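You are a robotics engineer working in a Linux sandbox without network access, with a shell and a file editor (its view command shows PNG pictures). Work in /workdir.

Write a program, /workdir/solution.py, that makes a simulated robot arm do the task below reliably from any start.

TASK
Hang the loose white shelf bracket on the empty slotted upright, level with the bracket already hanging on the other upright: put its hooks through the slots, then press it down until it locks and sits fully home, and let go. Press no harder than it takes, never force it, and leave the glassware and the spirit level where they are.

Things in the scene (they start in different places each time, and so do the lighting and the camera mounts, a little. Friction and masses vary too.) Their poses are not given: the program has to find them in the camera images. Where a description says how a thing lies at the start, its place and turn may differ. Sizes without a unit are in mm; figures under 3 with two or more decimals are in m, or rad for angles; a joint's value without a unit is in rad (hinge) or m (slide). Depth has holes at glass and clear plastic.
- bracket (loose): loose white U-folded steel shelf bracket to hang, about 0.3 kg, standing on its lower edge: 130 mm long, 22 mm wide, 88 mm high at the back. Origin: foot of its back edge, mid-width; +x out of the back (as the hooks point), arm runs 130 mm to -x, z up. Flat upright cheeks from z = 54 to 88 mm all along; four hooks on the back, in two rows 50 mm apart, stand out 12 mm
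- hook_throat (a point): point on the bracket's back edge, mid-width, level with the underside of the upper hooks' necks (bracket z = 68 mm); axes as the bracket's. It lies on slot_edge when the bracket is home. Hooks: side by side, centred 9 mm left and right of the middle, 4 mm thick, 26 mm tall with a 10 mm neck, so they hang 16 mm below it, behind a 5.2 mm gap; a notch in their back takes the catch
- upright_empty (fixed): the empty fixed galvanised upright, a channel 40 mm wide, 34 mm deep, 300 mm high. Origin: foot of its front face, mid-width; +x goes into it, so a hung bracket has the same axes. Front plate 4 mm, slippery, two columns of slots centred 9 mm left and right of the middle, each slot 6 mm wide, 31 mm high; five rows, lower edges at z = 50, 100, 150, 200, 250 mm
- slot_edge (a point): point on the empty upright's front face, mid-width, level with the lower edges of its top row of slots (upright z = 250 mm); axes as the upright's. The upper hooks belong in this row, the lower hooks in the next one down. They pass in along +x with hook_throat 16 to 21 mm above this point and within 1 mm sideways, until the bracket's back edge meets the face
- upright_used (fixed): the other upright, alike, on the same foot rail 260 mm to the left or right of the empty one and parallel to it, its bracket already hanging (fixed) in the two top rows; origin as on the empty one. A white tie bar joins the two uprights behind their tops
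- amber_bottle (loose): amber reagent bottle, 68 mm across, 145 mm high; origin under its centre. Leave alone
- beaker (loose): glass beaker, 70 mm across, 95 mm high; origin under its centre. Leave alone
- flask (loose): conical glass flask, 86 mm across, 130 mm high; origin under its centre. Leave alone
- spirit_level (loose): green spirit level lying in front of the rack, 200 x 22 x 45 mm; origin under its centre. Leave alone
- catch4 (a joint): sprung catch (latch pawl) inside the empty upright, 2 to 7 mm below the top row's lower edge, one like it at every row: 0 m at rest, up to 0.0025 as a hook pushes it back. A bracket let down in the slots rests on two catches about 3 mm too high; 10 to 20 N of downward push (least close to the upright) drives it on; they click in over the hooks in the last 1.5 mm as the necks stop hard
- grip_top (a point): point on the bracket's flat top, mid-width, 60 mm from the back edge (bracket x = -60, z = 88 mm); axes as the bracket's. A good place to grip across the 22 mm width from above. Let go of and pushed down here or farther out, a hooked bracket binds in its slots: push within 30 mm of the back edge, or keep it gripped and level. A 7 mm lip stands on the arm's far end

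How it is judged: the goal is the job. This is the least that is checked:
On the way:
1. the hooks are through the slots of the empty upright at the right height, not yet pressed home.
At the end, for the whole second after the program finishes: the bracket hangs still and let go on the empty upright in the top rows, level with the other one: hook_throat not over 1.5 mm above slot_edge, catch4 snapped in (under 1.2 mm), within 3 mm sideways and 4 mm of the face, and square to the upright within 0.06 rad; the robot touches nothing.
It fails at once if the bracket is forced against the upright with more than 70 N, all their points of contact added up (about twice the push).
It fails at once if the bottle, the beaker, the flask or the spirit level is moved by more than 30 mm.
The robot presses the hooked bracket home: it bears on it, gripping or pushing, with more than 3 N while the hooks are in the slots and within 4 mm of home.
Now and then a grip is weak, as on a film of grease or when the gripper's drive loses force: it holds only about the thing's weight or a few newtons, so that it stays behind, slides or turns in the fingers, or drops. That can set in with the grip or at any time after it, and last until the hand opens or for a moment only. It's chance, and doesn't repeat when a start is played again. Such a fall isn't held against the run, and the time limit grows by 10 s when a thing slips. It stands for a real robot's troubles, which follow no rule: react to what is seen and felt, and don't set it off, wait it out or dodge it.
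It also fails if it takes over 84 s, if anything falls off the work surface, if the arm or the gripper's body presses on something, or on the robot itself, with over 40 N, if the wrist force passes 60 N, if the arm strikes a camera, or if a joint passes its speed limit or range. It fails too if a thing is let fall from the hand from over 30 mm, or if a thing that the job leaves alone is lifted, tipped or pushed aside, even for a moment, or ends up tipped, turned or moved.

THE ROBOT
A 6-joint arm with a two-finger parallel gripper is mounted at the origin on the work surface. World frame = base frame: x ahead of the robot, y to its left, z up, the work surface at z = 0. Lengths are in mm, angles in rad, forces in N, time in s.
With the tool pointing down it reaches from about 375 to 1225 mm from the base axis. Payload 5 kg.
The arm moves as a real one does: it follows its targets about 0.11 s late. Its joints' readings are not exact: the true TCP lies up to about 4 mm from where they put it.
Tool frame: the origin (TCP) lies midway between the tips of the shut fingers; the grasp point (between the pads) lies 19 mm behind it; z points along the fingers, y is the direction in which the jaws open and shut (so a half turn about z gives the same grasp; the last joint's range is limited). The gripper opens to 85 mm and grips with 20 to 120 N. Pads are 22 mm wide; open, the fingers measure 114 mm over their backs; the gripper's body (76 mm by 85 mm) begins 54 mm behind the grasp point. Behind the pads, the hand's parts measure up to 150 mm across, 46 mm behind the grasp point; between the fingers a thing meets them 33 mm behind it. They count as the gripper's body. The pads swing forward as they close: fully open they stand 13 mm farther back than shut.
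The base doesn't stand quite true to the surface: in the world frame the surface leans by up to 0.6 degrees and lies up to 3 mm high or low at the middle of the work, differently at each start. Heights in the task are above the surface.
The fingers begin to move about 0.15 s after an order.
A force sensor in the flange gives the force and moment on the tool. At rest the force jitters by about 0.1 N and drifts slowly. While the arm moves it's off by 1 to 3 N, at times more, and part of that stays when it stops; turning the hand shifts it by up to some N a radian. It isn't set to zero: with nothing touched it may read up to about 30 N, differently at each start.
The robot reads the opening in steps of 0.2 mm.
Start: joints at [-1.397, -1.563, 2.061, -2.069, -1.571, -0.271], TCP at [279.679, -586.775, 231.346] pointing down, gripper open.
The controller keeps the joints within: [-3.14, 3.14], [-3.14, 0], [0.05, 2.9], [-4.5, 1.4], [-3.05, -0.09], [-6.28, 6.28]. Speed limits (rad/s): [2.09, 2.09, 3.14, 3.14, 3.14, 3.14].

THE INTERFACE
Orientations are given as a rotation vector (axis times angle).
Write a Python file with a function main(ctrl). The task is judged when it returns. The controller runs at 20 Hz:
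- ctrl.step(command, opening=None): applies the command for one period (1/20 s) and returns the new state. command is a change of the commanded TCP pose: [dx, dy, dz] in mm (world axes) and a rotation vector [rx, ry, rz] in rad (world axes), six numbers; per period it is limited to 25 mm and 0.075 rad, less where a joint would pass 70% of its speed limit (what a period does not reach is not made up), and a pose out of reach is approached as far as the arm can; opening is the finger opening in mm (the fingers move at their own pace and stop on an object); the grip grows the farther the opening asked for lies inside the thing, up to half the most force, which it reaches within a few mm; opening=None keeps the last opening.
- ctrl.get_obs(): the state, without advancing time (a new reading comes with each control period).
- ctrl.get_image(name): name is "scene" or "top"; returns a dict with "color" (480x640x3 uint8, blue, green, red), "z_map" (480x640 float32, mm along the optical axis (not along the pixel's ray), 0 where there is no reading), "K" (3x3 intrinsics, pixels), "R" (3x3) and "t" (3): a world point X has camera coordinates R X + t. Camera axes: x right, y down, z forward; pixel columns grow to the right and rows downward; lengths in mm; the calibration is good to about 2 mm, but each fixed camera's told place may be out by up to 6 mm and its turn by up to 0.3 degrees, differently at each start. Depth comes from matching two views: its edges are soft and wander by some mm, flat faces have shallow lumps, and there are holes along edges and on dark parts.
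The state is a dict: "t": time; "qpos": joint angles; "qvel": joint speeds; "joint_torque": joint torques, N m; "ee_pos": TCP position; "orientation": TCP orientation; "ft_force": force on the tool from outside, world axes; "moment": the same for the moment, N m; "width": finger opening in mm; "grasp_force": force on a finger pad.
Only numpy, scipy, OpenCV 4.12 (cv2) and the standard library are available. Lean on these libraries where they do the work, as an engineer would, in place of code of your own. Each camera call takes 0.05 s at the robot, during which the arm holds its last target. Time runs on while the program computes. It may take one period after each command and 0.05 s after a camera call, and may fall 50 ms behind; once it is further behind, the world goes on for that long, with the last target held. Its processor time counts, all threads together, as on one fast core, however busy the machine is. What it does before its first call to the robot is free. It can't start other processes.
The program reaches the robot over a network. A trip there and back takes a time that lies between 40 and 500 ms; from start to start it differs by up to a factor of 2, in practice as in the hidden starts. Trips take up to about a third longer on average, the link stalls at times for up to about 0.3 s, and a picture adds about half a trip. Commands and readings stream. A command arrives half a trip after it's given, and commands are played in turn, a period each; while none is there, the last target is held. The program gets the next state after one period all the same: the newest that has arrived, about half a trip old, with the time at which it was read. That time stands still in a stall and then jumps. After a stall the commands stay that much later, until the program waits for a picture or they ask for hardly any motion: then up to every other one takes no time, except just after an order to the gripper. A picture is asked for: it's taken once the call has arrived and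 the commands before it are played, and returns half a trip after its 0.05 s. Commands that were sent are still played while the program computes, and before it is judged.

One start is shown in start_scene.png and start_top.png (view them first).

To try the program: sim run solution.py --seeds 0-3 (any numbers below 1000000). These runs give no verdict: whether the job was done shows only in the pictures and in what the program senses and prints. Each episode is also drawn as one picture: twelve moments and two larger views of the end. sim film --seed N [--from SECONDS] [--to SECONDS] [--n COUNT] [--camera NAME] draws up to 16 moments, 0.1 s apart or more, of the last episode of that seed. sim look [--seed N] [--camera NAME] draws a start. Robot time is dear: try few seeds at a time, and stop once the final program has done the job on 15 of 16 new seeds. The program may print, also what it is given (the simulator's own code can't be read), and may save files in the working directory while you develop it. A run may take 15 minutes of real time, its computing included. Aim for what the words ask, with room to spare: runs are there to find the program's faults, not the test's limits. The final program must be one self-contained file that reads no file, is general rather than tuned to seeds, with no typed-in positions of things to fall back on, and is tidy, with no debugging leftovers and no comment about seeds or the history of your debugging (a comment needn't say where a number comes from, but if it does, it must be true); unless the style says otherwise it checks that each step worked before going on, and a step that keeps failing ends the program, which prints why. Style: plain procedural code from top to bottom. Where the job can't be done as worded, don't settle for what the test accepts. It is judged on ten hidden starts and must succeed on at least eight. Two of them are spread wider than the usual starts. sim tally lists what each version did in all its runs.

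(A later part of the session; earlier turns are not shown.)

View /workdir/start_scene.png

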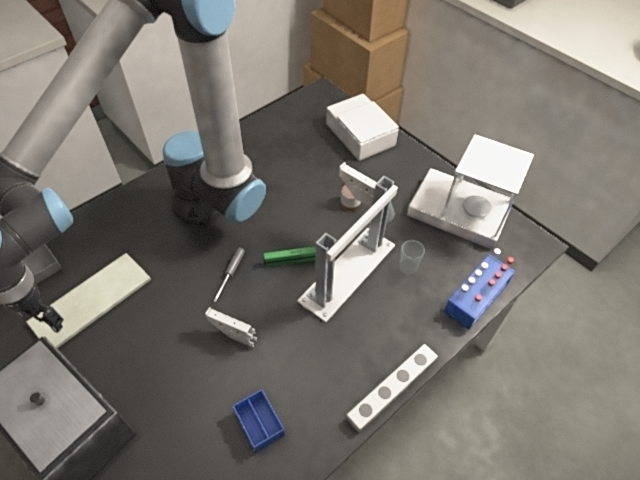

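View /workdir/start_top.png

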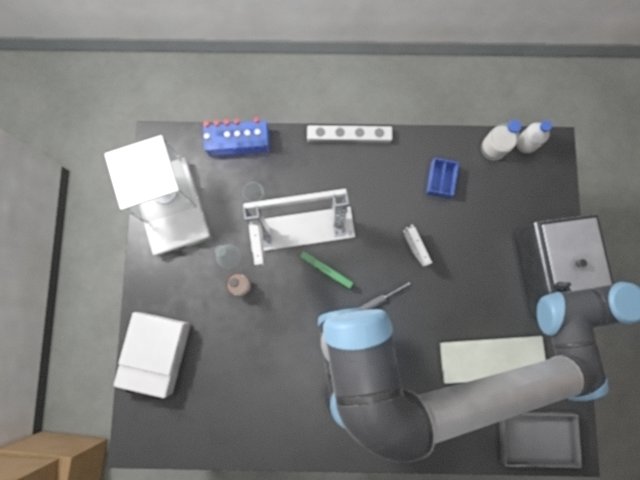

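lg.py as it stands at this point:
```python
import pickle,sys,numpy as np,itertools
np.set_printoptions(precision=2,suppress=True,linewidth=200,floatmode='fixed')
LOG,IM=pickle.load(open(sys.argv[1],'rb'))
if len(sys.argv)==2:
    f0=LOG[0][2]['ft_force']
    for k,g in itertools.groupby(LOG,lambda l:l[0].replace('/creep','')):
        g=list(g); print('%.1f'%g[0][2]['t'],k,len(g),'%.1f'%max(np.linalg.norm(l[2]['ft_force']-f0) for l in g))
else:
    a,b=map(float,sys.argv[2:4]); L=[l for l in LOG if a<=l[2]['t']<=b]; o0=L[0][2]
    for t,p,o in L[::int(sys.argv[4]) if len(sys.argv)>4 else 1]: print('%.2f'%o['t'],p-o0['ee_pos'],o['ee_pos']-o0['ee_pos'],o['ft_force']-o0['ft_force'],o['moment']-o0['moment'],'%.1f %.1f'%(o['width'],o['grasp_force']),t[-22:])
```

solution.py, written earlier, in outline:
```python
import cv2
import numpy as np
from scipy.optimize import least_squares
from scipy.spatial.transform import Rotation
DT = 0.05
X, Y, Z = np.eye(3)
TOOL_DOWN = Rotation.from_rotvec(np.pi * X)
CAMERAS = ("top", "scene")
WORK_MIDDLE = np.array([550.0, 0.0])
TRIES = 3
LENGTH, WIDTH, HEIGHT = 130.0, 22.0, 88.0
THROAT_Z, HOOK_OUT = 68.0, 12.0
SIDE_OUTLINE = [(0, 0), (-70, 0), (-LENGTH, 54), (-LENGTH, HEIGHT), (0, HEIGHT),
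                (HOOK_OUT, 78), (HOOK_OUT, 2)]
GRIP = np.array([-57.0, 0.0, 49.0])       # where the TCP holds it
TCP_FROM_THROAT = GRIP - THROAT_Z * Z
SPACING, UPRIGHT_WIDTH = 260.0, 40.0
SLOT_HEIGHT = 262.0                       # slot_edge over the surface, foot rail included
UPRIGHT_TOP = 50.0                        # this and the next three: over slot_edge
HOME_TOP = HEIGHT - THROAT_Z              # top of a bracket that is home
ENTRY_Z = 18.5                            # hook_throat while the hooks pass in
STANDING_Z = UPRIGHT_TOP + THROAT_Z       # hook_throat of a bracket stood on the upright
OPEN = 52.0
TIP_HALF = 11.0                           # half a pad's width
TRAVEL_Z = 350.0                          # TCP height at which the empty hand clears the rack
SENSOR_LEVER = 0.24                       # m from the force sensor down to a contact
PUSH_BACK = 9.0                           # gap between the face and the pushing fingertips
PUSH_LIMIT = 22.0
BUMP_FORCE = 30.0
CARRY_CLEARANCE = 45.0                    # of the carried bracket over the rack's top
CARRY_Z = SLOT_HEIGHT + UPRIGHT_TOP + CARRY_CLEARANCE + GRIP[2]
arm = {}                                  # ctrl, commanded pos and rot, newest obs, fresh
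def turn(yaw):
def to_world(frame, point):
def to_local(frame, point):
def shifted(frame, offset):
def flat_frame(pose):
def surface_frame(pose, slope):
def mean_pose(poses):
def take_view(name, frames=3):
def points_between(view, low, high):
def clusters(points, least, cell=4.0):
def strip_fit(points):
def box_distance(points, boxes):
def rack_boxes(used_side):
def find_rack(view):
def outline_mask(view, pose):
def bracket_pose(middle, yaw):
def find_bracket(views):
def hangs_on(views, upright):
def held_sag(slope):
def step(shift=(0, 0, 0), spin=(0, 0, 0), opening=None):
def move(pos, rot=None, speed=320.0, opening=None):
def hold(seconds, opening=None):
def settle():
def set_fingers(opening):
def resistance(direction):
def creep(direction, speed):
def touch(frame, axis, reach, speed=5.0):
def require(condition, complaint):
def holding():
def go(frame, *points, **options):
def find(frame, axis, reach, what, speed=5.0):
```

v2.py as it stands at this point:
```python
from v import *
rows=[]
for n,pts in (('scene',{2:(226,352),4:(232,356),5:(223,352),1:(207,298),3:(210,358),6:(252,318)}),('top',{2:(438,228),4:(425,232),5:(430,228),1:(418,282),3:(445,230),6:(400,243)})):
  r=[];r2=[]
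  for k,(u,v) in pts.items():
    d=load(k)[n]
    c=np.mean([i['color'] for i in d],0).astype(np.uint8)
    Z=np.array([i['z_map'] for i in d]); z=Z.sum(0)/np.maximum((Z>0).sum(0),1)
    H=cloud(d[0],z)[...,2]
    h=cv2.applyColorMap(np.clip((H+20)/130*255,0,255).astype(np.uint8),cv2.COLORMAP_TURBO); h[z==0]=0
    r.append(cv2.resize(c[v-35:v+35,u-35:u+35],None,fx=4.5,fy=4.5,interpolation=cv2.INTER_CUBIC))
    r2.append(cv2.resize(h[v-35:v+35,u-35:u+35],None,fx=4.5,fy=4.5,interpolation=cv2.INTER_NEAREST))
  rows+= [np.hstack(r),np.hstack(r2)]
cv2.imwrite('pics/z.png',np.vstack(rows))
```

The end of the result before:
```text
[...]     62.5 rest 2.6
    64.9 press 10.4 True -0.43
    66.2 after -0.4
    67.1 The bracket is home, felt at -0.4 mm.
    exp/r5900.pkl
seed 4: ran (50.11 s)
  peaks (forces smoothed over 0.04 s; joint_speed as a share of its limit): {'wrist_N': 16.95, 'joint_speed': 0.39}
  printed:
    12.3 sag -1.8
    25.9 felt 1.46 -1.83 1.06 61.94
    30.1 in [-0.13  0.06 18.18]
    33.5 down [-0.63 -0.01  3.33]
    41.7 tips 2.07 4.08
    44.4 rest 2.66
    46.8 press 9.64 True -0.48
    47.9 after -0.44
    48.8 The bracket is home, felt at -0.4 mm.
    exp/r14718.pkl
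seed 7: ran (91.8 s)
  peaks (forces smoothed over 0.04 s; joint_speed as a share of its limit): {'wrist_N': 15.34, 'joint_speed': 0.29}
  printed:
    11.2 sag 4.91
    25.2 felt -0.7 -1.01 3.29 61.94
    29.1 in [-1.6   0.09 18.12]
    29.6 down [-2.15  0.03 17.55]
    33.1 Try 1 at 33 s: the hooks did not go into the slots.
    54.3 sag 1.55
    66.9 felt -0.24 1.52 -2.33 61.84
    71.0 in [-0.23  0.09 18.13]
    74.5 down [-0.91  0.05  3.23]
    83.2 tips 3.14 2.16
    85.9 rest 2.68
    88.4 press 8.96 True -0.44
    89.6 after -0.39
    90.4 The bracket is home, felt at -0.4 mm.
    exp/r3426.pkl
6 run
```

```bash
cd /workdir; python3 lg.py exp/r3426.pkl | head -52; python3 lg.py exp/r3426.pkl 6 16 3;  python3 lg.py exp/r3426.pkl 16 30.5 3; echo; python3 lg.py exp/r5900.pkl 5.5 10.3 2
```

```bash
cd /workdir; cat > ti.py <<'E'
import solution as S,pickle,sys,numpy as np,cv2,types
from scipy.spatial.transform import Rotation as R
rows=[]
for f in sys.argv[1:]:
  LOG,IM=pickle.load(open(f,'rb'))
  for j in range(0,len(IM),2):
    o=IM[j][1]; it=iter([IM[j][2],IM[j+1][2]]); S.arm['ctrl']=types.SimpleNamespace(get_image=lambda n:next(it))
    v=S.take_view('scene',2); c=IM[j][2]['color']; pos=o['ee_pos'];rot=R.from_rotvec(o['orientation'])
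    L=S.to_local((pos,rot*S.TOOL_DOWN),v['points'].reshape(-1,3))+S.GRIP
    k=(abs(L-[-57,0,50])<[100,25,90]).all(1); L=L[k]; C=c.reshape(-1,3)[k]
    p=v['K']@(v['R']@pos+v['t']);u,w=(p[:2]/p[2]).astype(int)
    a=np.zeros((400,500,3),np.uint8)+np.uint8([60,0,0])
    cv2.polylines(a,[np.int32([(400+2.5*x,320-2.5*z) for x,z in S.SIDE_OUTLINE[:5]])],1,(0,200,0))
    for l,cc in zip(L,C): cv2.circle(a,(int(400+2.5*l[0]),int(320-2.5*l[2])),1,cc.tolist(),-1)
    cv2.putText(a,'%s %.1f'%(f,o['t']),(5,20),0,.6,(255,255,255))
    rows.append(np.hstack([cv2.resize(cv2.getRectSubPix(c,(100,100),(float(u),float(w))),(400,400)),a]))
if len(rows)%2: rows.append(rows[0]*0)
cv2.imwrite('pics/z.png',np.vstack([np.hstack(rows[i:i+2]) for i in range(0,len(rows),2)]))
E
python3 ti.py exp/r3426.pkl exp/r5900.pkl
```

View /workdir/pics/z.png

```text
0.0 hang/look/rise/move 15 2.0
0.8 hang/look/move 1 1.3
0.8 hang/look/settle 5 1.2
2.0 hang/pick/go/move 61 3.8
5.0 hang/pick/settle 6 3.2
5.3 hang/pick/go/move 15 3.2
6.1 hang/pick/settle 5 2.9
6.3 hang/pick/set_fingers/hold 8 10.3
6.7 hang/pick/set_fingers 4 5.1
6.9 hang/pick/go/move 10 4.6
7.4 hang/pick/hold 6 4.3
7.7 hang/pick/rise/move 32 7.0
9.3 hang/feel_slots/go/move 33 5.5
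11.0 hang/feel_slots/held_sag/settle 6 4.9
11.8 hang/feel_slots/go/move 8 5.0
12.2 hang/feel_slots/find/touch/settle 7 5.0
12.6 hang/feel_slots/find/touch 35 4.0
14.3 hang/feel_slots/go/move 31 5.7
15.8 hang/feel_slots/find/touch/settle 7 5.1
16.2 hang/feel_slots/find/touch 51 7.9
18.8 hang/feel_slots/go/move 18 9.5
19.6 hang/feel_slots/find/touch/settle 6 4.5
19.9 hang/feel_slots/find/touch 52 8.4
22.6 hang/feel_slots/go/move 22 11.1
23.6 hang/feel_slots/find/touch/settle 6 4.6
23.9 hang/feel_slots/find/touch 22 4.5
25.1 hang/feel_slots/go/move 5 5.6
25.3 hang/hook_in/go/move 10 4.3
25.8 hang/hook_in/touch/settle 5 4.5
26.1 hang/hook_in/touch 61 9.3
29.1 hang/hook_in/go/move 1 12.5
29.1 hang/hook_in/touch/settle 1 5.1
29.2 hang/hook_in/touch 8 4.3
29.6 hang/hook_in/touch/settle 5 4.8
29.9 hang/hook_in/touch 67 4.4
33.2 hang/set_down/rise/move 17 6.8
34.0 hang/set_down/go/move 32 5.4
35.6 hang/set_down/held_sag/settle 6 4.9
36.3 hang/set_down/go/move 33 6.0
37.9 hang/set_down/touch/settle 6 4.7
38.2 hang/set_down/touch 21 9.6
39.3 hang/set_down/set_fingers/hold 8 13.4
39.7 hang/set_down/set_fingers 3 2.4
39.8 hang/set_down/let_go/set_fingers/hold 8 2.5
40.2 hang/set_down/let_go/set_fingers 4 2.5
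40.4 hang/look/rise/move 29 3.9
41.9 hang/look/move 38 3.1
43.8 hang/look/settle 9 1.6
45.1 hang/pick/go/move 61 5.0
48.2 hang/pick/settle 6 2.9
48.5 hang/pick/go/move 15 2.6
49.2 hang/pick/settle 5 2.7
6.02 [ 0.08  0.03 -9.03] [0.00 0.00 0.00] [0.00 0.00 0.00] [0.00 0.00 0.00] 51.9 0.0 hang/pick/go/move
6.17 [ 0.08  0.03 -9.03] [-0.04  0.18 -8.04] [ 0.33  0.52 -0.87] [-0.00  0.01 -0.00] 51.9 0.0 hang/pick/settle
6.32 [ 0.08  0.03 -9.03] [ 0.04  0.08 -9.04] [0.00 0.49 0.08] [-0.01  0.00  0.00] 51.9 0.0 /pick/set_fingers/hold
6.47 [ 0.08  0.03 -9.03] [ 0.08  0.04 -9.04] [-0.09  0.32  0.21] [-0.00 -0.00  0.00] 51.9 0.0 /pick/set_fingers/hold
6.62 [ 0.08  0.03 -9.03] [ 0.08  0.03 -9.04] [-0.17  0.34  0.22] [0.00 0.00 0.00] 35.1 0.0 /pick/set_fingers/hold
6.77 [ 0.08  0.03 -9.03] [ 0.23 -0.25 -8.80] [-0.17  0.03  3.90] [-0.21 -0.07  0.00] 21.3 59.7 hang/pick/set_fingers
6.92 [ 0.08  0.02 -8.47] [ 0.20 -0.17 -8.85] [0.33 0.36 2.23] [-0.10 -0.07  0.00] 21.3 60.2 hang/pick/go/move
7.07 [ 0.05 -0.03 -1.99] [-0.01  0.15 -8.57] [-0.19  0.30 -4.47] [-0.01  0.05 -0.00] 21.3 59.2 hang/pick/go/move
7.22 [ 0.01 -0.10  6.65] [-0.17  0.29 -3.56] [ 0.19  0.68 -4.41] [-0.02  0.11  0.00] 21.3 61.2 hang/pick/go/move
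7.37 [-0.01 -0.14 10.97] [-0.12  0.13  4.73] [-0.05  0.89 -4.18] [-0.02  0.05  0.00] 21.3 61.2 hang/pick/go/move
7.52 [-0.01 -0.14 10.97] [-0.07 -0.01 10.05] [-0.22  0.34 -3.77] [-0.04  0.04  0.00] 21.3 61.2 hang/pick/hold
7.67 [-0.01 -0.14 10.97] [-0.12  0.06 10.74] [ 0.19  0.38 -4.05] [-0.02  0.04  0.00] 21.3 61.2 hang/pick/hold
7.82 [-0.01 -0.14 19.39] [-0.18  0.14 10.86] [ 0.39  0.72 -4.59] [-0.02  0.03  0.00] 21.3 61.2 hang/pick/rise/move
7.97 [-0.01 -0.14 42.41] [-0.31  0.33 17.30] [-0.03  0.21 -4.67] [-0.01  0.06 -0.00] 21.3 61.2 hang/pick/rise/move
8.12 [-0.01 -0.14 76.66] [-0.26  0.25 37.54] [-0.68  0.59 -5.66] [-0.03  0.06  0.01] 21.3 61.2 hang/pick/rise/move
8.27 [ -0.01  -0.14 118.78] [-0.15  0.06 69.64] [ 1.04 -0.00 -5.01] [-0.03  0.04  0.00] 21.3 61.2 hang/pick/rise/move
8.42 [ -0.01  -0.14 165.39] [ -0.03  -0.11 110.27] [-0.32  1.35 -5.42] [-0.04  0.05  0.01] 21.3 61.2 hang/pick/rise/move
8.57 [ -0.01  -0.14 213.12] [  0.05  -0.24 156.05] [-0.10  0.98 -4.79] [-0.04  0.05  0.00] 21.3 61.2 hang/pick/rise/move
8.72 [ -0.01  -0.14 258.60] [  0.10  -0.31 203.63] [ 0.56 -0.25 -5.62] [-0.03  0.03  0.00] 21.3 61.2 hang/pick/rise/move
8.87 [ -0.01  -0.14 298.47] [  0.11  -0.33 249.61] [ 0.74  0.32 -4.49] [-0.03  0.05  0.00] 21.3 61.2 hang/pick/rise/move
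9.02 [ -0.01  -0.14 329.35] [  0.09  -0.30 290.64] [ 0.39  0.98 -3.68] [-0.03  0.04 -0.00] 21.3 61.2 hang/pick/rise/move
9.17 [ -0.01  -0.14 347.88] [  0.06  -0.25 323.30] [ 1.60  0.06 -4.81] [-0.03  0.04  0.00] 21.3 61.2 hang/pick/rise/move
9.32 [  0.41   0.68 351.71] [  0.03  -0.20 344.25] [ 0.16 -0.02 -3.64] [-0.03  0.05  0.00] 21.3 61.2 ang/feel_slots/go/move
9.47 [  6.31  12.23 351.69] [  0.44   0.72 351.01] [-0.65 -0.66 -4.00] [-0.14  0.11  0.01] 21.3 61.2 ang/feel_slots/go/move
9.62 [ 18.07  35.24 351.66] [  5.15  10.13 351.28] [-0.62 -0.03 -3.67] [-0.19  0.10  0.01] 21.3 61.2 ang/feel_slots/go/move
9.77 [ 34.28  66.97 351.61] [ 15.85  30.95 351.26] [ 0.08 -0.97 -4.68] [-0.16  0.09 -0.01] 21.3 61.2 ang/feel_slots/go/move
9.92 [ 53.54 104.66 351.56] [ 31.30  60.99 351.24] [ 0.67 -1.19 -3.96] [-0.12  0.06 -0.01] 21.3 61.2 ang/feel_slots/go/move
10.07 [ 74.43 145.56 351.50] [ 50.04  97.50 351.21] [-0.08 -0.93 -5.66] [-0.09  0.05 -0.02] 21.3 61.2 ang/feel_slots/go/move
10.22 [ 95.57 186.92 351.44] [ 70.64 137.75 351.17] [-0.80  1.21 -4.67] [-0.04  0.04 -0.01] 21.3 61.2 ang/feel_slots/go/move
10.37 [115.53 225.98 351.38] [ 91.70 178.98 351.11] [-1.36  0.66 -4.42] [-0.01  0.02 -0.01] 21.3 61.3 ang/feel_slots/go/move
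10.52 [132.91 260.00 351.34] [111.82 218.48 351.06] [-0.04 -0.15 -3.78] [ 0.03  0.01 -0.01] 21.3 61.3 ang/feel_slots/go/move
10.67 [146.31 286.23 351.30] [129.60 253.47 351.01] [-0.06  1.11 -3.40] [ 0.05 -0.03 -0.02] 21.3 61.3 ang/feel_slots/go/move
10.82 [154.32 301.90 351.27] [143.66 281.21 350.95] [-0.26  1.62 -3.77] [ 0.09 -0.04 -0.02] 21.3 61.3 ang/feel_slots/go/move
10.97 [155.97 305.13 351.27] [152.60 298.95 350.96] [ 1.45  1.45 -4.99] [ 0.13 -0.06 -0.02] 21.3 61.3 _slots/held_sag/settle
11.12 [155.97 305.13 351.27] [155.54 304.76 350.87] [ 0.62  0.46 -4.50] [ 0.03 -0.02 -0.02] 21.3 61.3 _slots/held_sag/settle
11.80 [155.97 305.14 349.81] [155.81 305.20 350.88] [ 0.80 -0.52 -3.91] [-0.04  0.01 -0.03] 21.3 61.3 ang/feel_slots/go/move
11.93 [156.04 305.27 334.23] [155.87 305.19 350.23] [ 1.01 -0.45 -3.15] [-0.04  0.02 -0.02] 21.3 61.3 ang/feel_slots/go/move
12.10 [156.11 305.41 318.65] [155.76 305.32 341.04] [ 0.71  0.22 -3.50] [-0.01  0.04 -0.03] 21.3 61.3 ang/feel_slots/go/move
12.25 [156.12 305.42 317.18] [156.00 305.36 328.17] [ 1.21  0.25 -3.53] [-0.02  0.00 -0.03] 21.3 61.3 lots/find/touch/settle
12.40 [156.12 305.42 317.18] [155.76 305.56 317.71] [-0.05  0.39 -4.71] [-0.01  0.04 -0.02] 21.3 61.3 lots/find/touch/settle
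12.55 [156.12 305.42 316.93] [155.91 305.51 316.80] [ 0.17  0.40 -3.75] [-0.02  0.02 -0.02] 21.3 61.3 slots/find/touch/creep
12.70 [156.12 305.43 316.18] [155.95 305.50 316.71] [ 0.20  0.52 -3.44] [-0.01  0.01 -0.02] 21.3 61.3 slots/find/touch/creep
12.85 [156.13 305.43 315.43] [155.95 305.50 316.07] [ 0.68  0.77 -3.96] [-0.01  0.01 -0.02] 21.3 61.3 slots/find/touch/creep
13.00 [156.13 305.44 314.68] [155.95 305.51 315.32] [ 0.68  0.64 -3.57] [-0.00  0.01 -0.02] 21.3 61.3 slots/find/touch/creep
13.15 [156.13 305.45 313.93] [155.95 305.52 314.57] [ 0.35  0.63 -3.43] [-0.01  0.01 -0.02] 21.3 61.3 slots/find/touch/creep
13.30 [156.14 305.45 313.18] [155.95 305.53 313.82] [ 0.90  0.26 -3.32] [-0.02  0.01 -0.02] 21.3 61.3 slots/find/touch/creep
13.45 [156.14 305.46 312.43] [155.96 305.53 313.07] [ 0.75  0.16 -3.24] [-0.01  0.01 -0.02] 21.3 61.3 slots/find/touch/creep
13.60 [156.14 305.46 311.68] [155.96 305.54 312.32] [ 0.80  0.06 -3.54] [-0.02  0.01 -0.03] 21.3 61.3 slots/find/touch/creep
13.75 [156.15 305.47 310.93] [155.96 305.55 311.57] [ 0.49  0.20 -3.78] [-0.01  0.02 -0.02] 21.3 61.3 slots/find/touch/creep
13.90 [156.15 305.48 310.18] [155.96 305.55 310.82] [ 0.33  0.21 -3.88] [-0.01  0.01 -0.02] 21.3 61.3 slots/find/touch/creep
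14.05 [156.15 305.48 309.43] [155.97 305.56 310.07] [ 0.98  0.21 -4.03] [-0.02  0.01 -0.03] 21.3 61.3 slots/find/touch/creep
14.20 [156.16 305.49 308.68] [156.09 305.51 309.56] [-0.07  0.02  0.49] [ 0.01  0.06 -0.02] 21.3 61.7 slots/find/touch/creep
14.35 [156.13 305.44 314.06] [156.34 305.41 309.42] [-0.08 -0.02  4.26] [ 0.05  0.03 -0.02] 21.3 62.3 ang/feel_slots/go/move
14.50 [154.79 305.58 317.55] [155.89 305.55 311.65] [ 0.19 -0.16 -4.90] [-0.02  0.03 -0.02] 21.3 61.6 ang/feel_slots/go/move
14.65 [138.62 307.60 317.50] [155.42 305.50 316.58] [ 1.23  0.17 -4.35] [-0.05 -0.16 -0.02] 21.3 61.6 ang/feel_slots/go/move
14.80 [114.02 310.68 317.41] [144.66 306.84 317.01] [ 1.77  0.63 -3.57] [-0.04 -0.16 -0.03] 21.3 61.6 ang/feel_slots/go/move
14.95 [ 93.64 313.24 317.35] [122.58 309.61 317.11] [ 0.77 -0.17 -3.33] [-0.02  0.01 -0.02] 21.3 61.6 ang/feel_slots/go/move
15.10 [ 88.73 313.87 315.80] [100.27 312.46 317.09] [ 0.19  0.47 -3.04] [ 0.00  0.19 -0.03] 21.3 61.6 ang/feel_slots/go/move
15.22 [ 89.78 313.91 296.28] [ 90.72 313.70 316.97] [-0.02  0.34 -3.64] [ 0.01  0.22 -0.02] 21.3 61.6 ang/feel_slots/go/move
15.40 [ 91.56 313.99 263.33] [ 89.25 313.98 305.72] [ 0.50  1.07 -2.33] [ 0.01  0.06 -0.03] 21.3 61.6 ang/feel_slots/go/move
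15.55 [ 93.45 314.07 228.46] [ 90.80 313.88 280.61] [ 0.17 -0.06 -2.66] [-0.01  0.01 -0.02] 21.3 61.6 ang/feel_slots/go/move
15.70 [ 94.82 314.12 203.18] [ 92.51 314.02 246.04] [ 2.07  0.12 -4.62] [-0.01  0.01 -0.03] 21.3 61.6 ang/feel_slots/go/move
15.85 [ 95.13 314.14 197.35] [ 93.90 314.21 215.00] [ 0.78  1.07 -3.94] [-0.01  0.01 -0.01] 21.3 61.6 lots/find/touch/settle
16.00 [ 95.13 314.14 197.35] [ 94.49 314.37 198.95] [ 0.10  1.06 -4.71] [-0.01  0.02 -0.03] 21.3 61.6 lots/find/touch/settle
16.00 [ 0.64 -0.23 -1.59] [0.00 0.00 0.00] [0.00 0.00 0.00] [0.00 0.00 0.00] 21.3 61.6 lots/find/touch/settle
16.15 [ 0.64 -0.23 -1.59] [ 0.33 -0.09 -1.93] [ 0.24 -0.64  1.08] [-0.00 -0.00  0.01] 21.3 61.6 lots/find/touch/settle
16.30 [ 1.38 -0.32 -1.59] [ 0.45 -0.12 -1.94] [-0.14 -0.64  0.88] [-0.00  0.02  0.00] 21.3 61.6 slots/find/touch/creep
16.45 [ 2.13 -0.42 -1.59] [ 1.03 -0.19 -1.93] [ 0.54 -0.92  0.90] [-0.01  0.01  0.01] 21.3 61.6 slots/find/touch/creep
16.60 [ 2.87 -0.51 -1.59] [ 1.76 -0.29 -1.92] [-0.01 -0.65  0.73] [-0.00  0.01  0.01] 21.3 61.6 slots/find/touch/creep
16.75 [ 3.62 -0.60 -1.58] [ 2.51 -0.38 -1.92] [ 0.30 -0.76  0.32] [-0.01  0.00  0.01] 21.3 61.6 slots/find/touch/creep
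16.90 [ 4.36 -0.70 -1.58] [ 3.25 -0.48 -1.92] [ 0.41 -0.89  0.54] [-0.02  0.00  0.00] 21.3 61.6 slots/find/touch/creep
17.05 [ 5.10 -0.79 -1.58] [ 4.00 -0.57 -1.92] [ 0.34 -0.93  0.20] [-0.02  0.01  0.00] 21.3 61.6 slots/find/touch/creep
17.20 [ 5.85 -0.88 -1.58] [ 4.74 -0.66 -1.91] [ 0.31 -0.82  0.53] [-0.02  0.01  0.00] 21.3 61.6 slots/find/touch/creep
17.35 [ 6.59 -0.98 -1.57] [ 5.49 -0.75 -1.91] [ 0.12 -0.82  0.79] [-0.01  0.01  0.01] 21.3 61.6 slots/find/touch/creep
17.50 [ 7.34 -1.07 -1.57] [ 6.23 -0.85 -1.91] [ 0.19 -0.95  0.20] [-0.01  0.01  0.01] 21.3 61.6 slots/find/touch/creep
17.65 [ 8.08 -1.16 -1.57] [ 6.97 -0.94 -1.91] [ 0.35 -0.72  0.54] [-0.00  0.00  0.01] 21.3 61.6 slots/find/touch/creep
17.80 [ 8.83 -1.26 -1.57] [ 7.72 -1.04 -1.90] [ 0.10 -0.57  0.43] [-0.01  0.01  0.01] 21.3 61.6 slots/find/touch/creep
17.95 [ 9.57 -1.35 -1.56] [ 8.46 -1.13 -1.90] [ 0.10 -0.30  0.54] [-0.00  0.02  0.02] 21.3 61.6 slots/find/touch/creep
18.10 [10.31 -1.44 -1.56] [ 9.21 -1.22 -1.90] [ 0.01 -0.61  0.70] [-0.00  0.01  0.01] 21.3 61.6 slots/find/touch/creep
18.25 [11.06 -1.54 -1.56] [ 9.95 -1.31 -1.90] [-0.02 -1.05  0.84] [-0.01  0.01  0.02] 21.3 61.6 slots/find/touch/creep
18.40 [11.80 -1.63 -1.56] [10.69 -1.41 -1.90] [-0.13 -0.91  1.02] [-0.02  0.01  0.00] 21.3 61.6 slots/find/touch/creep
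18.55 [12.55 -1.72 -1.55] [11.44 -1.50 -1.89] [-0.16 -0.92  0.72] [-0.02  0.02  0.01] 21.3 61.6 slots/find/touch/creep
18.70 [10.86 -1.51 -1.56] [11.99 -1.54 -2.03] [-5.34 -0.33  1.47] [0.13 1.36 0.02] 21.3 61.6 /feel_slots/find/touch
18.85 [ 7.88 -1.14 -1.57] [11.29 -1.51 -2.00] [ 1.06 -0.87  1.17] [-0.01 -0.01  0.00] 21.3 61.5 ang/feel_slots/go/move
19.00 [9.05 8.27 1.21] [ 8.38 -0.84 -1.87] [ 0.22 -1.55 -0.30] [-0.07  0.07 -0.01] 21.3 61.5 ang/feel_slots/go/move
19.15 [11.38 27.08  6.79] [8.61 6.49 0.25] [ 1.39 -2.74 -0.19] [-0.18  0.03 -0.01] 21.3 61.5 ang/feel_slots/go/move
19.30 [13.14 41.19 10.96] [10.76 23.52  5.35] [ 0.90 -1.51  0.24] [-0.00 -0.00  0.01] 21.3 61.5 ang/feel_slots/go/move
19.45 [17.83 41.84 11.34] [12.63 38.47  9.87] [ 0.16 -0.29  0.48] [ 0.17 -0.01  0.01] 21.3 61.5 ang/feel_slots/go/move
19.60 [26.19 40.80 11.37] [16.52 41.90 10.93] [-0.57 -0.35  0.36] [0.04 0.14 0.01] 21.3 61.5 ang/feel_slots/go/move
19.75 [26.19 40.80 11.37] [24.46 41.05 11.09] [ 1.20 -0.94  1.00] [-0.03 -0.13  0.00] 21.3 61.5 lots/find/touch/settle
19.90 [26.19 40.80 11.37] [25.89 40.89 11.01] [ 0.26 -0.73  0.39] [-0.01 -0.01  0.00] 21.3 61.5 lots/find/touch/settle
20.05 [26.08 39.91 11.36] [25.95 40.79 11.02] [ 0.34 -0.69  0.50] [0.00 0.01 0.00] 21.3 61.5 slots/find/touch/creep
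20.20 [25.96 39.01 11.35] [25.87 40.15 11.02] [ 0.33 -0.26  0.70] [-0.00 -0.01  0.00] 21.3 61.5 slots/find/touch/creep
20.35 [25.85 38.12 11.34] [25.76 39.27 11.01] [ 0.53 -0.43  0.22] [-0.01  0.01  0.01] 21.3 61.5 slots/find/touch/creep
20.50 [25.74 37.23 11.34] [25.64 38.38 11.00] [ 0.28 -0.52  0.74] [-0.00 -0.01  0.01] 21.3 61.5 slots/find/touch/creep
20.65 [25.63 36.33 11.33] [25.53 37.49 10.99] [ 0.43 -0.44  0.92] [-0.01 -0.00  0.01] 21.3 61.5 slots/find/touch/creep
20.80 [25.52 35.44 11.32] [25.42 36.60 10.98] [ 0.71 -0.27  1.09] [ 0.00 -0.00  0.01] 21.3 61.5 slots/find/touch/creep
20.95 [25.40 34.55 11.31] [25.31 35.70 10.98] [ 0.56 -0.30  0.88] [ 0.01 -0.00  0.01] 21.3 61.5 slots/find/touch/creep
21.10 [25.29 33.65 11.30] [25.20 34.81 10.97] [-0.12 -0.53  0.74] [-0.00  0.01  0.01] 21.3 61.5 slots/find/touch/creep
21.25 [25.18 32.76 11.30] [25.09 33.92 10.96] [ 0.28 -0.66  1.03] [-0.00  0.00  0.01] 21.3 61.5 slots/find/touch/creep
21.40 [25.07 31.87 11.29] [24.97 33.03 10.95] [ 0.40 -0.61  0.82] [-0.00 -0.01 -0.00] 21.3 61.5 slots/find/touch/creep
21.55 [24.96 30.98 11.28] [24.86 32.13 10.94] [ 0.46 -0.24  0.57] [ 0.01 -0.00  0.01] 21.3 61.5 slots/find/touch/creep
21.70 [24.85 30.08 11.27] [24.75 31.24 10.94] [ 0.50 -0.56  0.66] [ 0.00 -0.00  0.01] 21.3 61.5 slots/find/touch/creep
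21.85 [24.73 29.19 11.26] [24.64 30.35 10.93] [ 0.83 -0.30  0.81] [ 0.00 -0.01  0.00] 21.3 61.5 slots/find/touch/creep
22.00 [24.62 28.30 11.26] [24.53 29.45 10.92] [ 0.95 -0.23  0.70] [-0.00 -0.01  0.01] 21.3 61.5 slots/find/touch/creep
22.15 [24.51 27.40 11.25] [24.41 28.56 10.91] [ 0.73 -0.47  0.00] [-0.01  0.00  0.00] 21.3 61.5 slots/find/touch/creep
22.30 [24.40 26.51 11.24] [24.30 27.67 10.90] [ 0.47 -0.46  0.53] [-0.01 -0.01  0.01] 21.3 61.5 slots/find/touch/creep
22.45 [24.29 25.62 11.23] [24.19 26.90 10.87] [1.07 4.00 1.34] [ 1.16 -0.09  0.30] 21.3 61.5 slots/find/touch/creep
22.60 [20.11 29.13 11.24] [24.14 26.83 10.84] [0.91 5.47 1.95] [ 1.65 -0.21  0.44] 21.3 61.5 ang/feel_slots/go/move
22.75 [11.92 31.46 11.23] [20.90 28.72 10.91] [ 1.67 -1.00  0.32] [-0.05 -0.12  0.00] 21.3 61.3 ang/feel_slots/go/move
22.90 [10.59 20.84 11.13] [13.12 30.94 10.86] [-0.14  0.28  1.18] [0.11 0.12 0.00] 21.3 61.3 ang/feel_slots/go/move
23.05 [ 7.66 -2.52 10.92] [10.69 23.06 10.83] [-0.20  0.56  0.16] [ 0.18 -0.01  0.02] 21.3 61.3 ang/feel_slots/go/move
23.20 [  4.74 -25.89  10.71] [ 8.08  2.08 10.63] [1.27 0.87 0.94] [ 0.04 -0.01  0.01] 21.3 61.3 ang/feel_slots/go/move
23.35 [  3.41 -36.51  10.61] [  5.18 -21.25  10.42] [ 0.33 -1.61  0.18] [-0.11  0.02  0.02] 21.3 61.3 ang/feel_slots/go/move
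23.50 [ 11.77 -37.55  10.64] [  3.69 -34.52  10.28] [-0.06 -1.69 -0.24] [-0.19  0.11  0.00] 21.3 61.3 ang/feel_slots/go/move
23.65 [ 16.31 -38.12  10.65] [  9.71 -37.10  10.30] [ 0.02 -1.53  1.06] [-0.02  0.02 -0.00] 21.3 61.3 lots/find/touch/settle
23.80 [ 16.31 -38.12  10.65] [ 15.51 -37.97  10.36] [ 0.82 -0.69  0.42] [-0.02 -0.07  0.01] 21.3 61.3 lots/find/touch/settle
23.95 [ 16.33 -37.92  10.66] [ 16.06 -38.00  10.29] [ 0.23 -0.81  0.11] [-0.02  0.02  0.00] 21.3 61.3 slots/find/touch/creep
24.10 [ 16.41 -37.33  10.66] [ 16.11 -37.86  10.31] [ 0.15 -0.89  0.07] [-0.02  0.01  0.01] 21.3 61.3 slots/find/touch/creep
24.25 [ 16.48 -36.73  10.67] [ 16.18 -37.32  10.32] [ 0.21 -0.51  0.34] [-0.02  0.01  0.01] 21.3 61.3 slots/find/touch/creep
24.40 [ 16.56 -36.14  10.67] [ 16.25 -36.72  10.32] [ 0.21 -0.72  0.10] [-0.01  0.01  0.01] 21.3 61.3 slots/find/touch/creep
24.55 [ 16.63 -35.54  10.68] [ 16.32 -36.13  10.33] [-0.04 -1.19  0.28] [-0.02  0.01  0.01] 21.3 61.3 slots/find/touch/creep
24.70 [ 16.70 -34.95  10.68] [ 16.40 -35.53  10.33] [-0.04 -1.22  0.77] [-0.02  0.00  0.01] 21.3 61.3 slots/find/touch/creep
24.85 [ 16.78 -34.35  10.69] [ 16.47 -34.94  10.34] [ 0.26 -1.06  0.88] [-0.02 -0.00 -0.00] 21.3 61.3 slots/find/touch/creep
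25.00 [ 16.62 -35.59  10.68] [ 16.54 -34.44  10.37] [ 0.23 -3.64  0.88] [-0.82  0.19 -0.16] 21.3 61.3 /feel_slots/find/touch
25.15 [  8.11 -35.83  10.64] [ 16.27 -34.93  10.37] [ 0.85 -1.07  0.98] [-0.03 -0.09 -0.00] 21.3 61.3 ang/feel_slots/go/move
25.30 [  3.66 -34.51  10.63] [  9.78 -35.65  10.30] [ 1.09 -1.16  0.95] [-0.02 -0.02  0.00] 21.3 61.3 hang/hook_in/go/move
25.45 [  5.59 -19.10  10.77] [  4.07 -34.32  10.28] [ 0.68 -2.34  1.30] [-0.20  0.07 -0.00] 21.3 61.4 hang/hook_in/go/move
25.60 [ 7.52 -3.70 10.91] [  5.07 -22.04  10.41] [ 0.65 -2.09  0.33] [-0.10  0.02 -0.00] 21.3 61.3 hang/hook_in/go/move
25.75 [ 9.68 -2.50 10.93] [ 6.92 -6.67 10.54] [ 0.16 -0.21  0.52] [ 0.17 -0.01  0.00] 21.3 61.3 hang/hook_in/go/move
25.90 [ 9.68 -2.50 10.93] [ 8.80 -2.54 10.59] [ 0.65 -0.64  0.27] [ 0.02 -0.04  0.00] 21.3 61.3 g/hook_in/touch/settle
26.05 [ 9.90 -2.52 10.93] [ 9.42 -2.38 10.58] [ 0.16 -0.95  0.58] [-0.02  0.00  0.00] 21.3 61.3 ng/hook_in/touch/creep
26.20 [10.57 -2.61 10.93] [ 9.61 -2.40 10.58] [-0.07 -0.76  0.42] [-0.01  0.02  0.00] 21.3 61.3 ng/hook_in/touch/creep
26.35 [11.24 -2.69 10.93] [10.23 -2.48 10.59] [-0.07 -0.73  0.57] [-0.01  0.01  0.02] 21.3 61.3 ng/hook_in/touch/creep
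26.50 [11.91 -2.78 10.93] [10.89 -2.56 10.59] [ 0.37 -0.92  0.64] [-0.01  0.01  0.01] 21.3 61.3 ng/hook_in/touch/creep
26.65 [12.58 -2.86 10.94] [11.56 -2.65 10.59] [ 0.53 -1.10  0.65] [-0.02  0.00  0.00] 21.3 61.3 ng/hook_in/touch/creep
26.80 [13.25 -2.94 10.94] [12.23 -2.73 10.59] [ 0.56 -0.71  0.20] [-0.01  0.00  0.00] 21.3 61.3 ng/hook_in/touch/creep
26.95 [13.92 -3.03 10.94] [12.90 -2.82 10.60] [ 0.44 -1.09  0.26] [-0.02  0.01  0.01] 21.3 61.4 ng/hook_in/touch/creep
27.10 [14.59 -3.11 10.94] [13.57 -2.90 10.60] [ 0.14 -1.15  0.46] [-0.01  0.01  0.01] 21.3 61.3 ng/hook_in/touch/creep
27.25 [15.26 -3.20 10.95] [14.24 -2.98 10.60] [ 0.49 -0.86  0.58] [-0.01  0.01  0.00] 21.3 61.3 ng/hook_in/touch/creep
27.40 [15.93 -3.28 10.95] [14.91 -3.07 10.60] [ 0.47 -1.02  0.46] [-0.02  0.00  0.01] 21.3 61.3 ng/hook_in/touch/creep
27.55 [16.60 -3.36 10.95] [15.58 -3.15 10.60] [ 0.25 -0.99  0.25] [-0.02  0.01  0.00] 21.3 61.3 ng/hook_in/touch/creep
27.70 [17.27 -3.45 10.95] [16.25 -3.23 10.61] [ 0.19 -1.13  0.56] [-0.02  0.00  0.00] 21.3 61.3 ng/hook_in/touch/creep
27.85 [17.94 -3.53 10.95] [16.92 -3.32 10.61] [ 0.37 -1.26  0.93] [-0.01 -0.00  0.01] 21.3 61.3 ng/hook_in/touch/creep
28.00 [18.61 -3.61 10.96] [17.59 -3.40 10.61] [ 0.34 -1.06  0.72] [-0.01  0.00  0.01] 21.3 61.4 ng/hook_in/touch/creep
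28.15 [19.28 -3.70 10.96] [18.26 -3.49 10.61] [-0.05 -1.13  0.79] [-0.02  0.01  0.00] 21.3 61.3 ng/hook_in/touch/creep
28.30 [19.95 -3.78 10.96] [18.93 -3.57 10.61] [ 0.48 -0.39  1.10] [0.00 0.01 0.00] 21.3 61.3 ng/hook_in/touch/creep
28.45 [20.62 -3.87 10.96] [19.60 -3.65 10.61] [-0.16 -0.94  0.79] [-0.01  0.00  0.01] 21.3 61.3 ng/hook_in/touch/creep
28.60 [21.29 -3.95 10.97] [20.27 -3.74 10.62] [ 0.11 -0.43  0.55] [-0.01  0.01  0.01] 21.3 61.3 ng/hook_in/touch/creep
28.75 [21.96 -4.03 10.97] [20.94 -3.82 10.62] [ 0.10 -0.58  0.65] [-0.00  0.01  0.01] 21.3 61.3 ng/hook_in/touch/creep
28.90 [22.63 -4.12 10.97] [21.61 -3.91 10.62] [ 0.07 -0.45  0.58] [-0.00  0.02  0.02] 21.3 61.3 ng/hook_in/touch/creep
29.05 [20.99 -3.91 10.97] [22.05 -3.94 10.47] [-6.80  0.24  1.81] [0.16 1.66 0.03] 21.3 61.5 hang/hook_in/touch
29.20 [21.49 -3.97 10.72] [21.60 -3.93 10.56] [ 0.22 -0.08  0.53] [0.00 0.05 0.01] 21.3 61.5 ng/hook_in/touch/creep
29.35 [21.49 -3.97  9.97] [21.29 -3.87 10.46] [ 0.43 -0.62  0.80] [-0.01 -0.01  0.00] 21.3 61.5 ng/hook_in/touch/creep
29.50 [21.50 -3.96  9.22] [21.44 -3.93 10.02] [ 0.00 -0.08  4.81] [ 0.02 -0.06  0.02] 21.3 61.7 ng/hook_in/touch/creep
29.65 [21.49 -3.98 11.02] [21.60 -4.00  9.86] [ 0.62 -0.88  4.55] [-0.07 -0.52  0.01] 21.3 62.0 g/hook_in/touch/settle
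29.80 [21.49 -3.98 11.02] [21.33 -3.89 10.64] [-0.02 -0.64  0.54] [-0.01  0.02  0.01] 21.3 61.6 g/hook_in/touch/settle
29.95 [20.74 -3.88 11.02] [21.23 -3.86 10.68] [ 0.11 -0.55  0.66] [-0.01 -0.00  0.01] 21.3 61.6 ng/hook_in/touch/creep
30.10 [20.00 -3.79 11.02] [20.65 -3.79 10.67] [-0.09 -0.19  0.49] [-0.00  0.01  0.02] 21.3 61.6 ng/hook_in/touch/creep
30.25 [19.26 -3.70 11.01] [19.92 -3.69 10.67] [ 0.17 -0.44  0.90] [-0.00  0.01  0.02] 21.3 61.6 ng/hook_in/touch/creep
30.40 [18.51 -3.60 11.01] [19.18 -3.60 10.67] [ 0.30 -0.70  0.51] [-0.01  0.01  0.01] 21.3 61.6 ng/hook_in/touch/creep

5.53 [ 0.13 -0.04 -8.41] [0.00 0.00 0.00] [0.00 0.00 0.00] [0.00 0.00 0.00] 51.9 0.0 hang/pick/go/move
5.62 [ 0.13 -0.04 -8.41] [-0.04  0.08 -5.87] [ 0.23 -0.52 -0.22] [-0.00  0.00 -0.01] 51.9 0.0 hang/pick/settle
5.73 [ 0.13 -0.04 -8.41] [-0.00  0.07 -8.20] [ 0.22 -0.42  0.99] [-0.00 -0.00  0.00] 51.9 0.0 hang/pick/settle
5.83 [ 0.13 -0.04 -8.41] [ 0.09 -0.00 -8.43] [ 0.62 -0.59  0.78] [-0.01 -0.00  0.00] 51.9 0.0 /pick/set_fingers/hold
5.92 [ 0.13 -0.04 -8.41] [ 0.11 -0.03 -8.43] [ 0.24 -0.41  0.69] [-0.01  0.01  0.00] 51.9 0.0 /pick/set_fingers/hold
6.03 [ 0.13 -0.04 -8.41] [ 0.13 -0.04 -8.42] [ 0.40 -0.47  0.71] [-0.00 -0.01 -0.00] 49.5 0.0 /pick/set_fingers/hold
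6.12 [ 0.13 -0.04 -8.41] [ 0.13 -0.04 -8.42] [ 0.42 -0.33  0.57] [-0.01 -0.00 -0.01] 35.1 0.0 /pick/set_fingers/hold
6.23 [ 0.13 -0.04 -8.41] [ 0.18 -0.10 -8.35] [ 1.19 -1.54 -0.31] [-0.18 -0.17 -0.01] 21.3 58.6 hang/pick/set_fingers
6.33 [ 0.13 -0.04 -8.41] [ 0.19 -0.11 -8.34] [ 0.51 -0.66  1.54] [-0.09 -0.07  0.00] 21.3 59.1 hang/pick/set_fingers
6.43 [ 0.12 -0.04 -7.85] [ 0.18 -0.09 -8.35] [ 0.49 -0.50  2.64] [-0.02 -0.03 -0.01] 21.3 59.9 hang/pick/go/move
6.53 [ 0.09 -0.04 -4.09] [ 0.10 -0.00 -8.36] [ 0.17 -0.54 -1.05] [-0.10 -0.05 -0.01] 21.8 18.5 hang/pick/go/move
6.63 [ 0.03 -0.04  1.59] [-0.05  0.07 -6.67] [ 0.51  0.14 -1.29] [-0.16  0.03 -0.00] 21.8 15.4 hang/pick/go/move
6.73 [-0.02 -0.03  7.27] [-0.08  0.04 -2.37] [ 0.06 -0.36 -1.44] [-0.14  0.04 -0.00] 21.8 13.2 hang/pick/go/move
6.83 [-0.05 -0.03 11.03] [-0.07 -0.01  3.24] [-0.92 -0.56 -1.46] [-0.10  0.04 -0.01] 21.8 10.8 hang/pick/go/move
6.93 [-0.06 -0.03 11.59] [-0.17  0.10  8.11] [-0.01 -0.35 -3.48] [0.01 0.05 0.00] 20.9 66.1 hang/pick/hold
7.03 [-0.06 -0.03 11.59] [-0.15  0.08 10.77] [-0.10 -0.92 -3.27] [-0.00  0.04 -0.00] 20.9 66.1 hang/pick/hold
7.13 [-0.06 -0.03 11.59] [-0.18  0.10 11.32] [ 0.01 -0.97 -3.83] [-0.00  0.04 -0.00] 20.9 66.1 hang/pick/hold
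7.22 [-0.06 -0.03 12.55] [-0.25  0.16 11.33] [ 0.22 -0.67 -3.64] [-0.00  0.03 -0.00] 20.9 66.1 hang/pick/rise/move
7.32 [-0.06 -0.03 19.92] [-0.27  0.19 11.41] [-0.16 -0.75 -4.16] [ 0.00  0.04 -0.00] 20.9 66.1 hang/pick/rise/move
7.42 [-0.06 -0.03 33.70] [-0.43  0.33 14.22] [-0.19  0.03 -5.24] [0.02 0.07 0.00] 20.9 66.1 hang/pick/rise/move
7.53 [-0.06 -0.03 52.92] [-0.34  0.24 19.89] [ 0.76 -0.52 -5.49] [-0.00  0.03 -0.00] 20.9 66.1 hang/pick/rise/move
7.62 [-0.06 -0.03 76.58] [-0.48  0.37 31.10] [ 0.38  0.05 -5.29] [ 0.01  0.05 -0.00] 20.9 66.1 hang/pick/rise/move
7.72 [ -0.06  -0.03 103.69] [-0.37  0.26 48.97] [-0.15 -1.69 -4.59] [-0.01  0.05 -0.01] 20.9 66.1 hang/pick/rise/move
7.83 [ -0.06  -0.03 133.27] [-0.25  0.15 73.70] [ 0.50 -1.52 -4.30] [ 0.00  0.04 -0.00] 20.9 66.1 hang/pick/rise/move
7.93 [ -0.06  -0.03 164.34] [ -0.15   0.05 100.30] [-1.04  0.38 -3.20] [ 0.01  0.04 -0.00] 20.9 66.1 hang/pick/rise/move
8.03 [ -0.06  -0.03 195.90] [ -0.07  -0.03 129.49] [-0.29 -1.09 -4.12] [ 0.01  0.04 -0.00] 20.9 66.1 hang/pick/rise/move
8.12 [ -0.06  -0.03 226.96] [ -0.01  -0.08 157.68] [ 0.01 -1.00 -3.12] [ 0.00  0.05 -0.01] 20.9 66.1 hang/pick/rise/move
8.22 [ -0.06  -0.03 256.55] [  0.04  -0.13 189.09] [-0.59 -0.15 -3.61] [0.01 0.05 0.00] 20.9 66.1 hang/pick/rise/move
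8.32 [ -0.06  -0.03 283.66] [  0.06  -0.15 220.21] [ 0.19 -0.71 -3.19] [0.01 0.05 0.01] 20.9 66.1 hang/pick/rise/move
8.43 [ -0.06  -0.03 307.32] [  0.07  -0.16 250.06] [-0.09 -1.63 -2.95] [ 0.00  0.05 -0.01] 20.9 66.1 hang/pick/rise/move
8.53 [ -0.06  -0.03 326.54] [  0.06  -0.15 277.63] [ 0.56 -0.63 -3.26] [ 0.01  0.05 -0.00] 20.9 66.1 hang/pick/rise/move
8.62 [ -0.06  -0.03 340.32] [  0.04  -0.13 301.96] [ 0.06 -0.11 -2.68] [ 0.02  0.05 -0.00] 20.9 66.1 hang/pick/rise/move
8.73 [ -0.06  -0.03 347.68] [  0.02  -0.10 323.48] [-0.13  0.43 -3.69] [0.01 0.05 0.01] 20.9 66.1 hang/pick/rise/move
8.82 [  0.30   1.26 348.65] [ -0.00  -0.08 336.87] [-0.71 -0.09 -3.19] [0.01 0.05 0.01] 20.9 66.1 ang/feel_slots/go/move
8.93 [  2.99  10.87 348.68] [  0.00  -0.03 345.90] [ 0.39 -0.78 -2.60] [-0.04  0.05 -0.00] 20.9 66.1 ang/feel_slots/go/move
9.03 [  7.88  28.34 348.71] [  0.49   2.00 348.07] [-0.06 -1.31 -3.69] [-0.24  0.11 -0.01] 20.9 66.1 ang/feel_slots/go/move
9.12 [ 14.44  51.81 348.77] [  2.60   9.75 348.22] [-0.16 -2.79 -3.49] [-0.24  0.10 -0.01] 20.9 66.1 ang/feel_slots/go/move
9.22 [ 22.17  79.44 348.83] [  7.06  25.53 348.25] [-0.46 -1.43 -3.59] [-0.20  0.09 -0.01] 20.9 66.1 ang/feel_slots/go/move
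9.32 [ 30.54 109.37 348.89] [ 13.30  47.61 348.32] [-1.34 -3.16 -3.41] [-0.14  0.08 -0.01] 20.9 66.1 ang/feel_slots/go/move
9.43 [ 39.04 139.77 348.96] [ 21.49  76.57 348.42] [-1.80 -0.98 -3.07] [-0.08  0.07 -0.01] 20.9 66.1 ang/feel_slots/go/move
9.53 [ 47.15 168.78 349.03] [ 29.74 106.00 348.50] [-0.52 -1.44 -2.11] [-0.03  0.04 -0.01] 20.9 66.1 ang/feel_slots/go/move
9.62 [ 54.36 194.56 349.09] [ 37.47 133.62 348.58] [-0.57 -0.70 -2.70] [ 0.02  0.02 -0.01] 20.9 66.1 ang/feel_slots/go/move
9.72 [ 60.15 215.26 349.13] [ 45.57 162.73 348.66] [ 0.13 -0.66 -3.59] [ 0.07  0.01 -0.01] 20.9 66.1 ang/feel_slots/go/move
9.82 [ 64.00 229.03 349.16] [ 52.84 188.98 348.72] [ 0.00 -0.44 -3.21] [ 0.13 -0.01 -0.01] 20.9 66.1 ang/feel_slots/go/move
9.93 [ 65.40 234.03 349.17] [ 58.77 210.55 348.77] [ 1.21 -0.05 -2.33] [ 0.19 -0.03 -0.01] 20.9 66.1 ang/feel_slots/go/move
10.03 [ 65.40 234.03 349.17] [ 62.88 225.56 348.80] [-0.12  1.71 -4.10] [ 0.26 -0.03 -0.00] 20.9 66.1 _slots/held_sag/settle
10.13 [ 65.40 234.03 349.17] [ 64.83 232.75 348.80] [-0.39  0.03 -2.98] [ 0.15 -0.00 -0.02] 20.9 66.1 _slots/held_sag/settle
10.22 [ 65.40 234.03 349.17] [ 65.17 233.95 348.79] [-0.06 -0.93 -3.25] [ 0.02  0.03 -0.02] 20.9 66.1 _slots/held_sag/settle
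```

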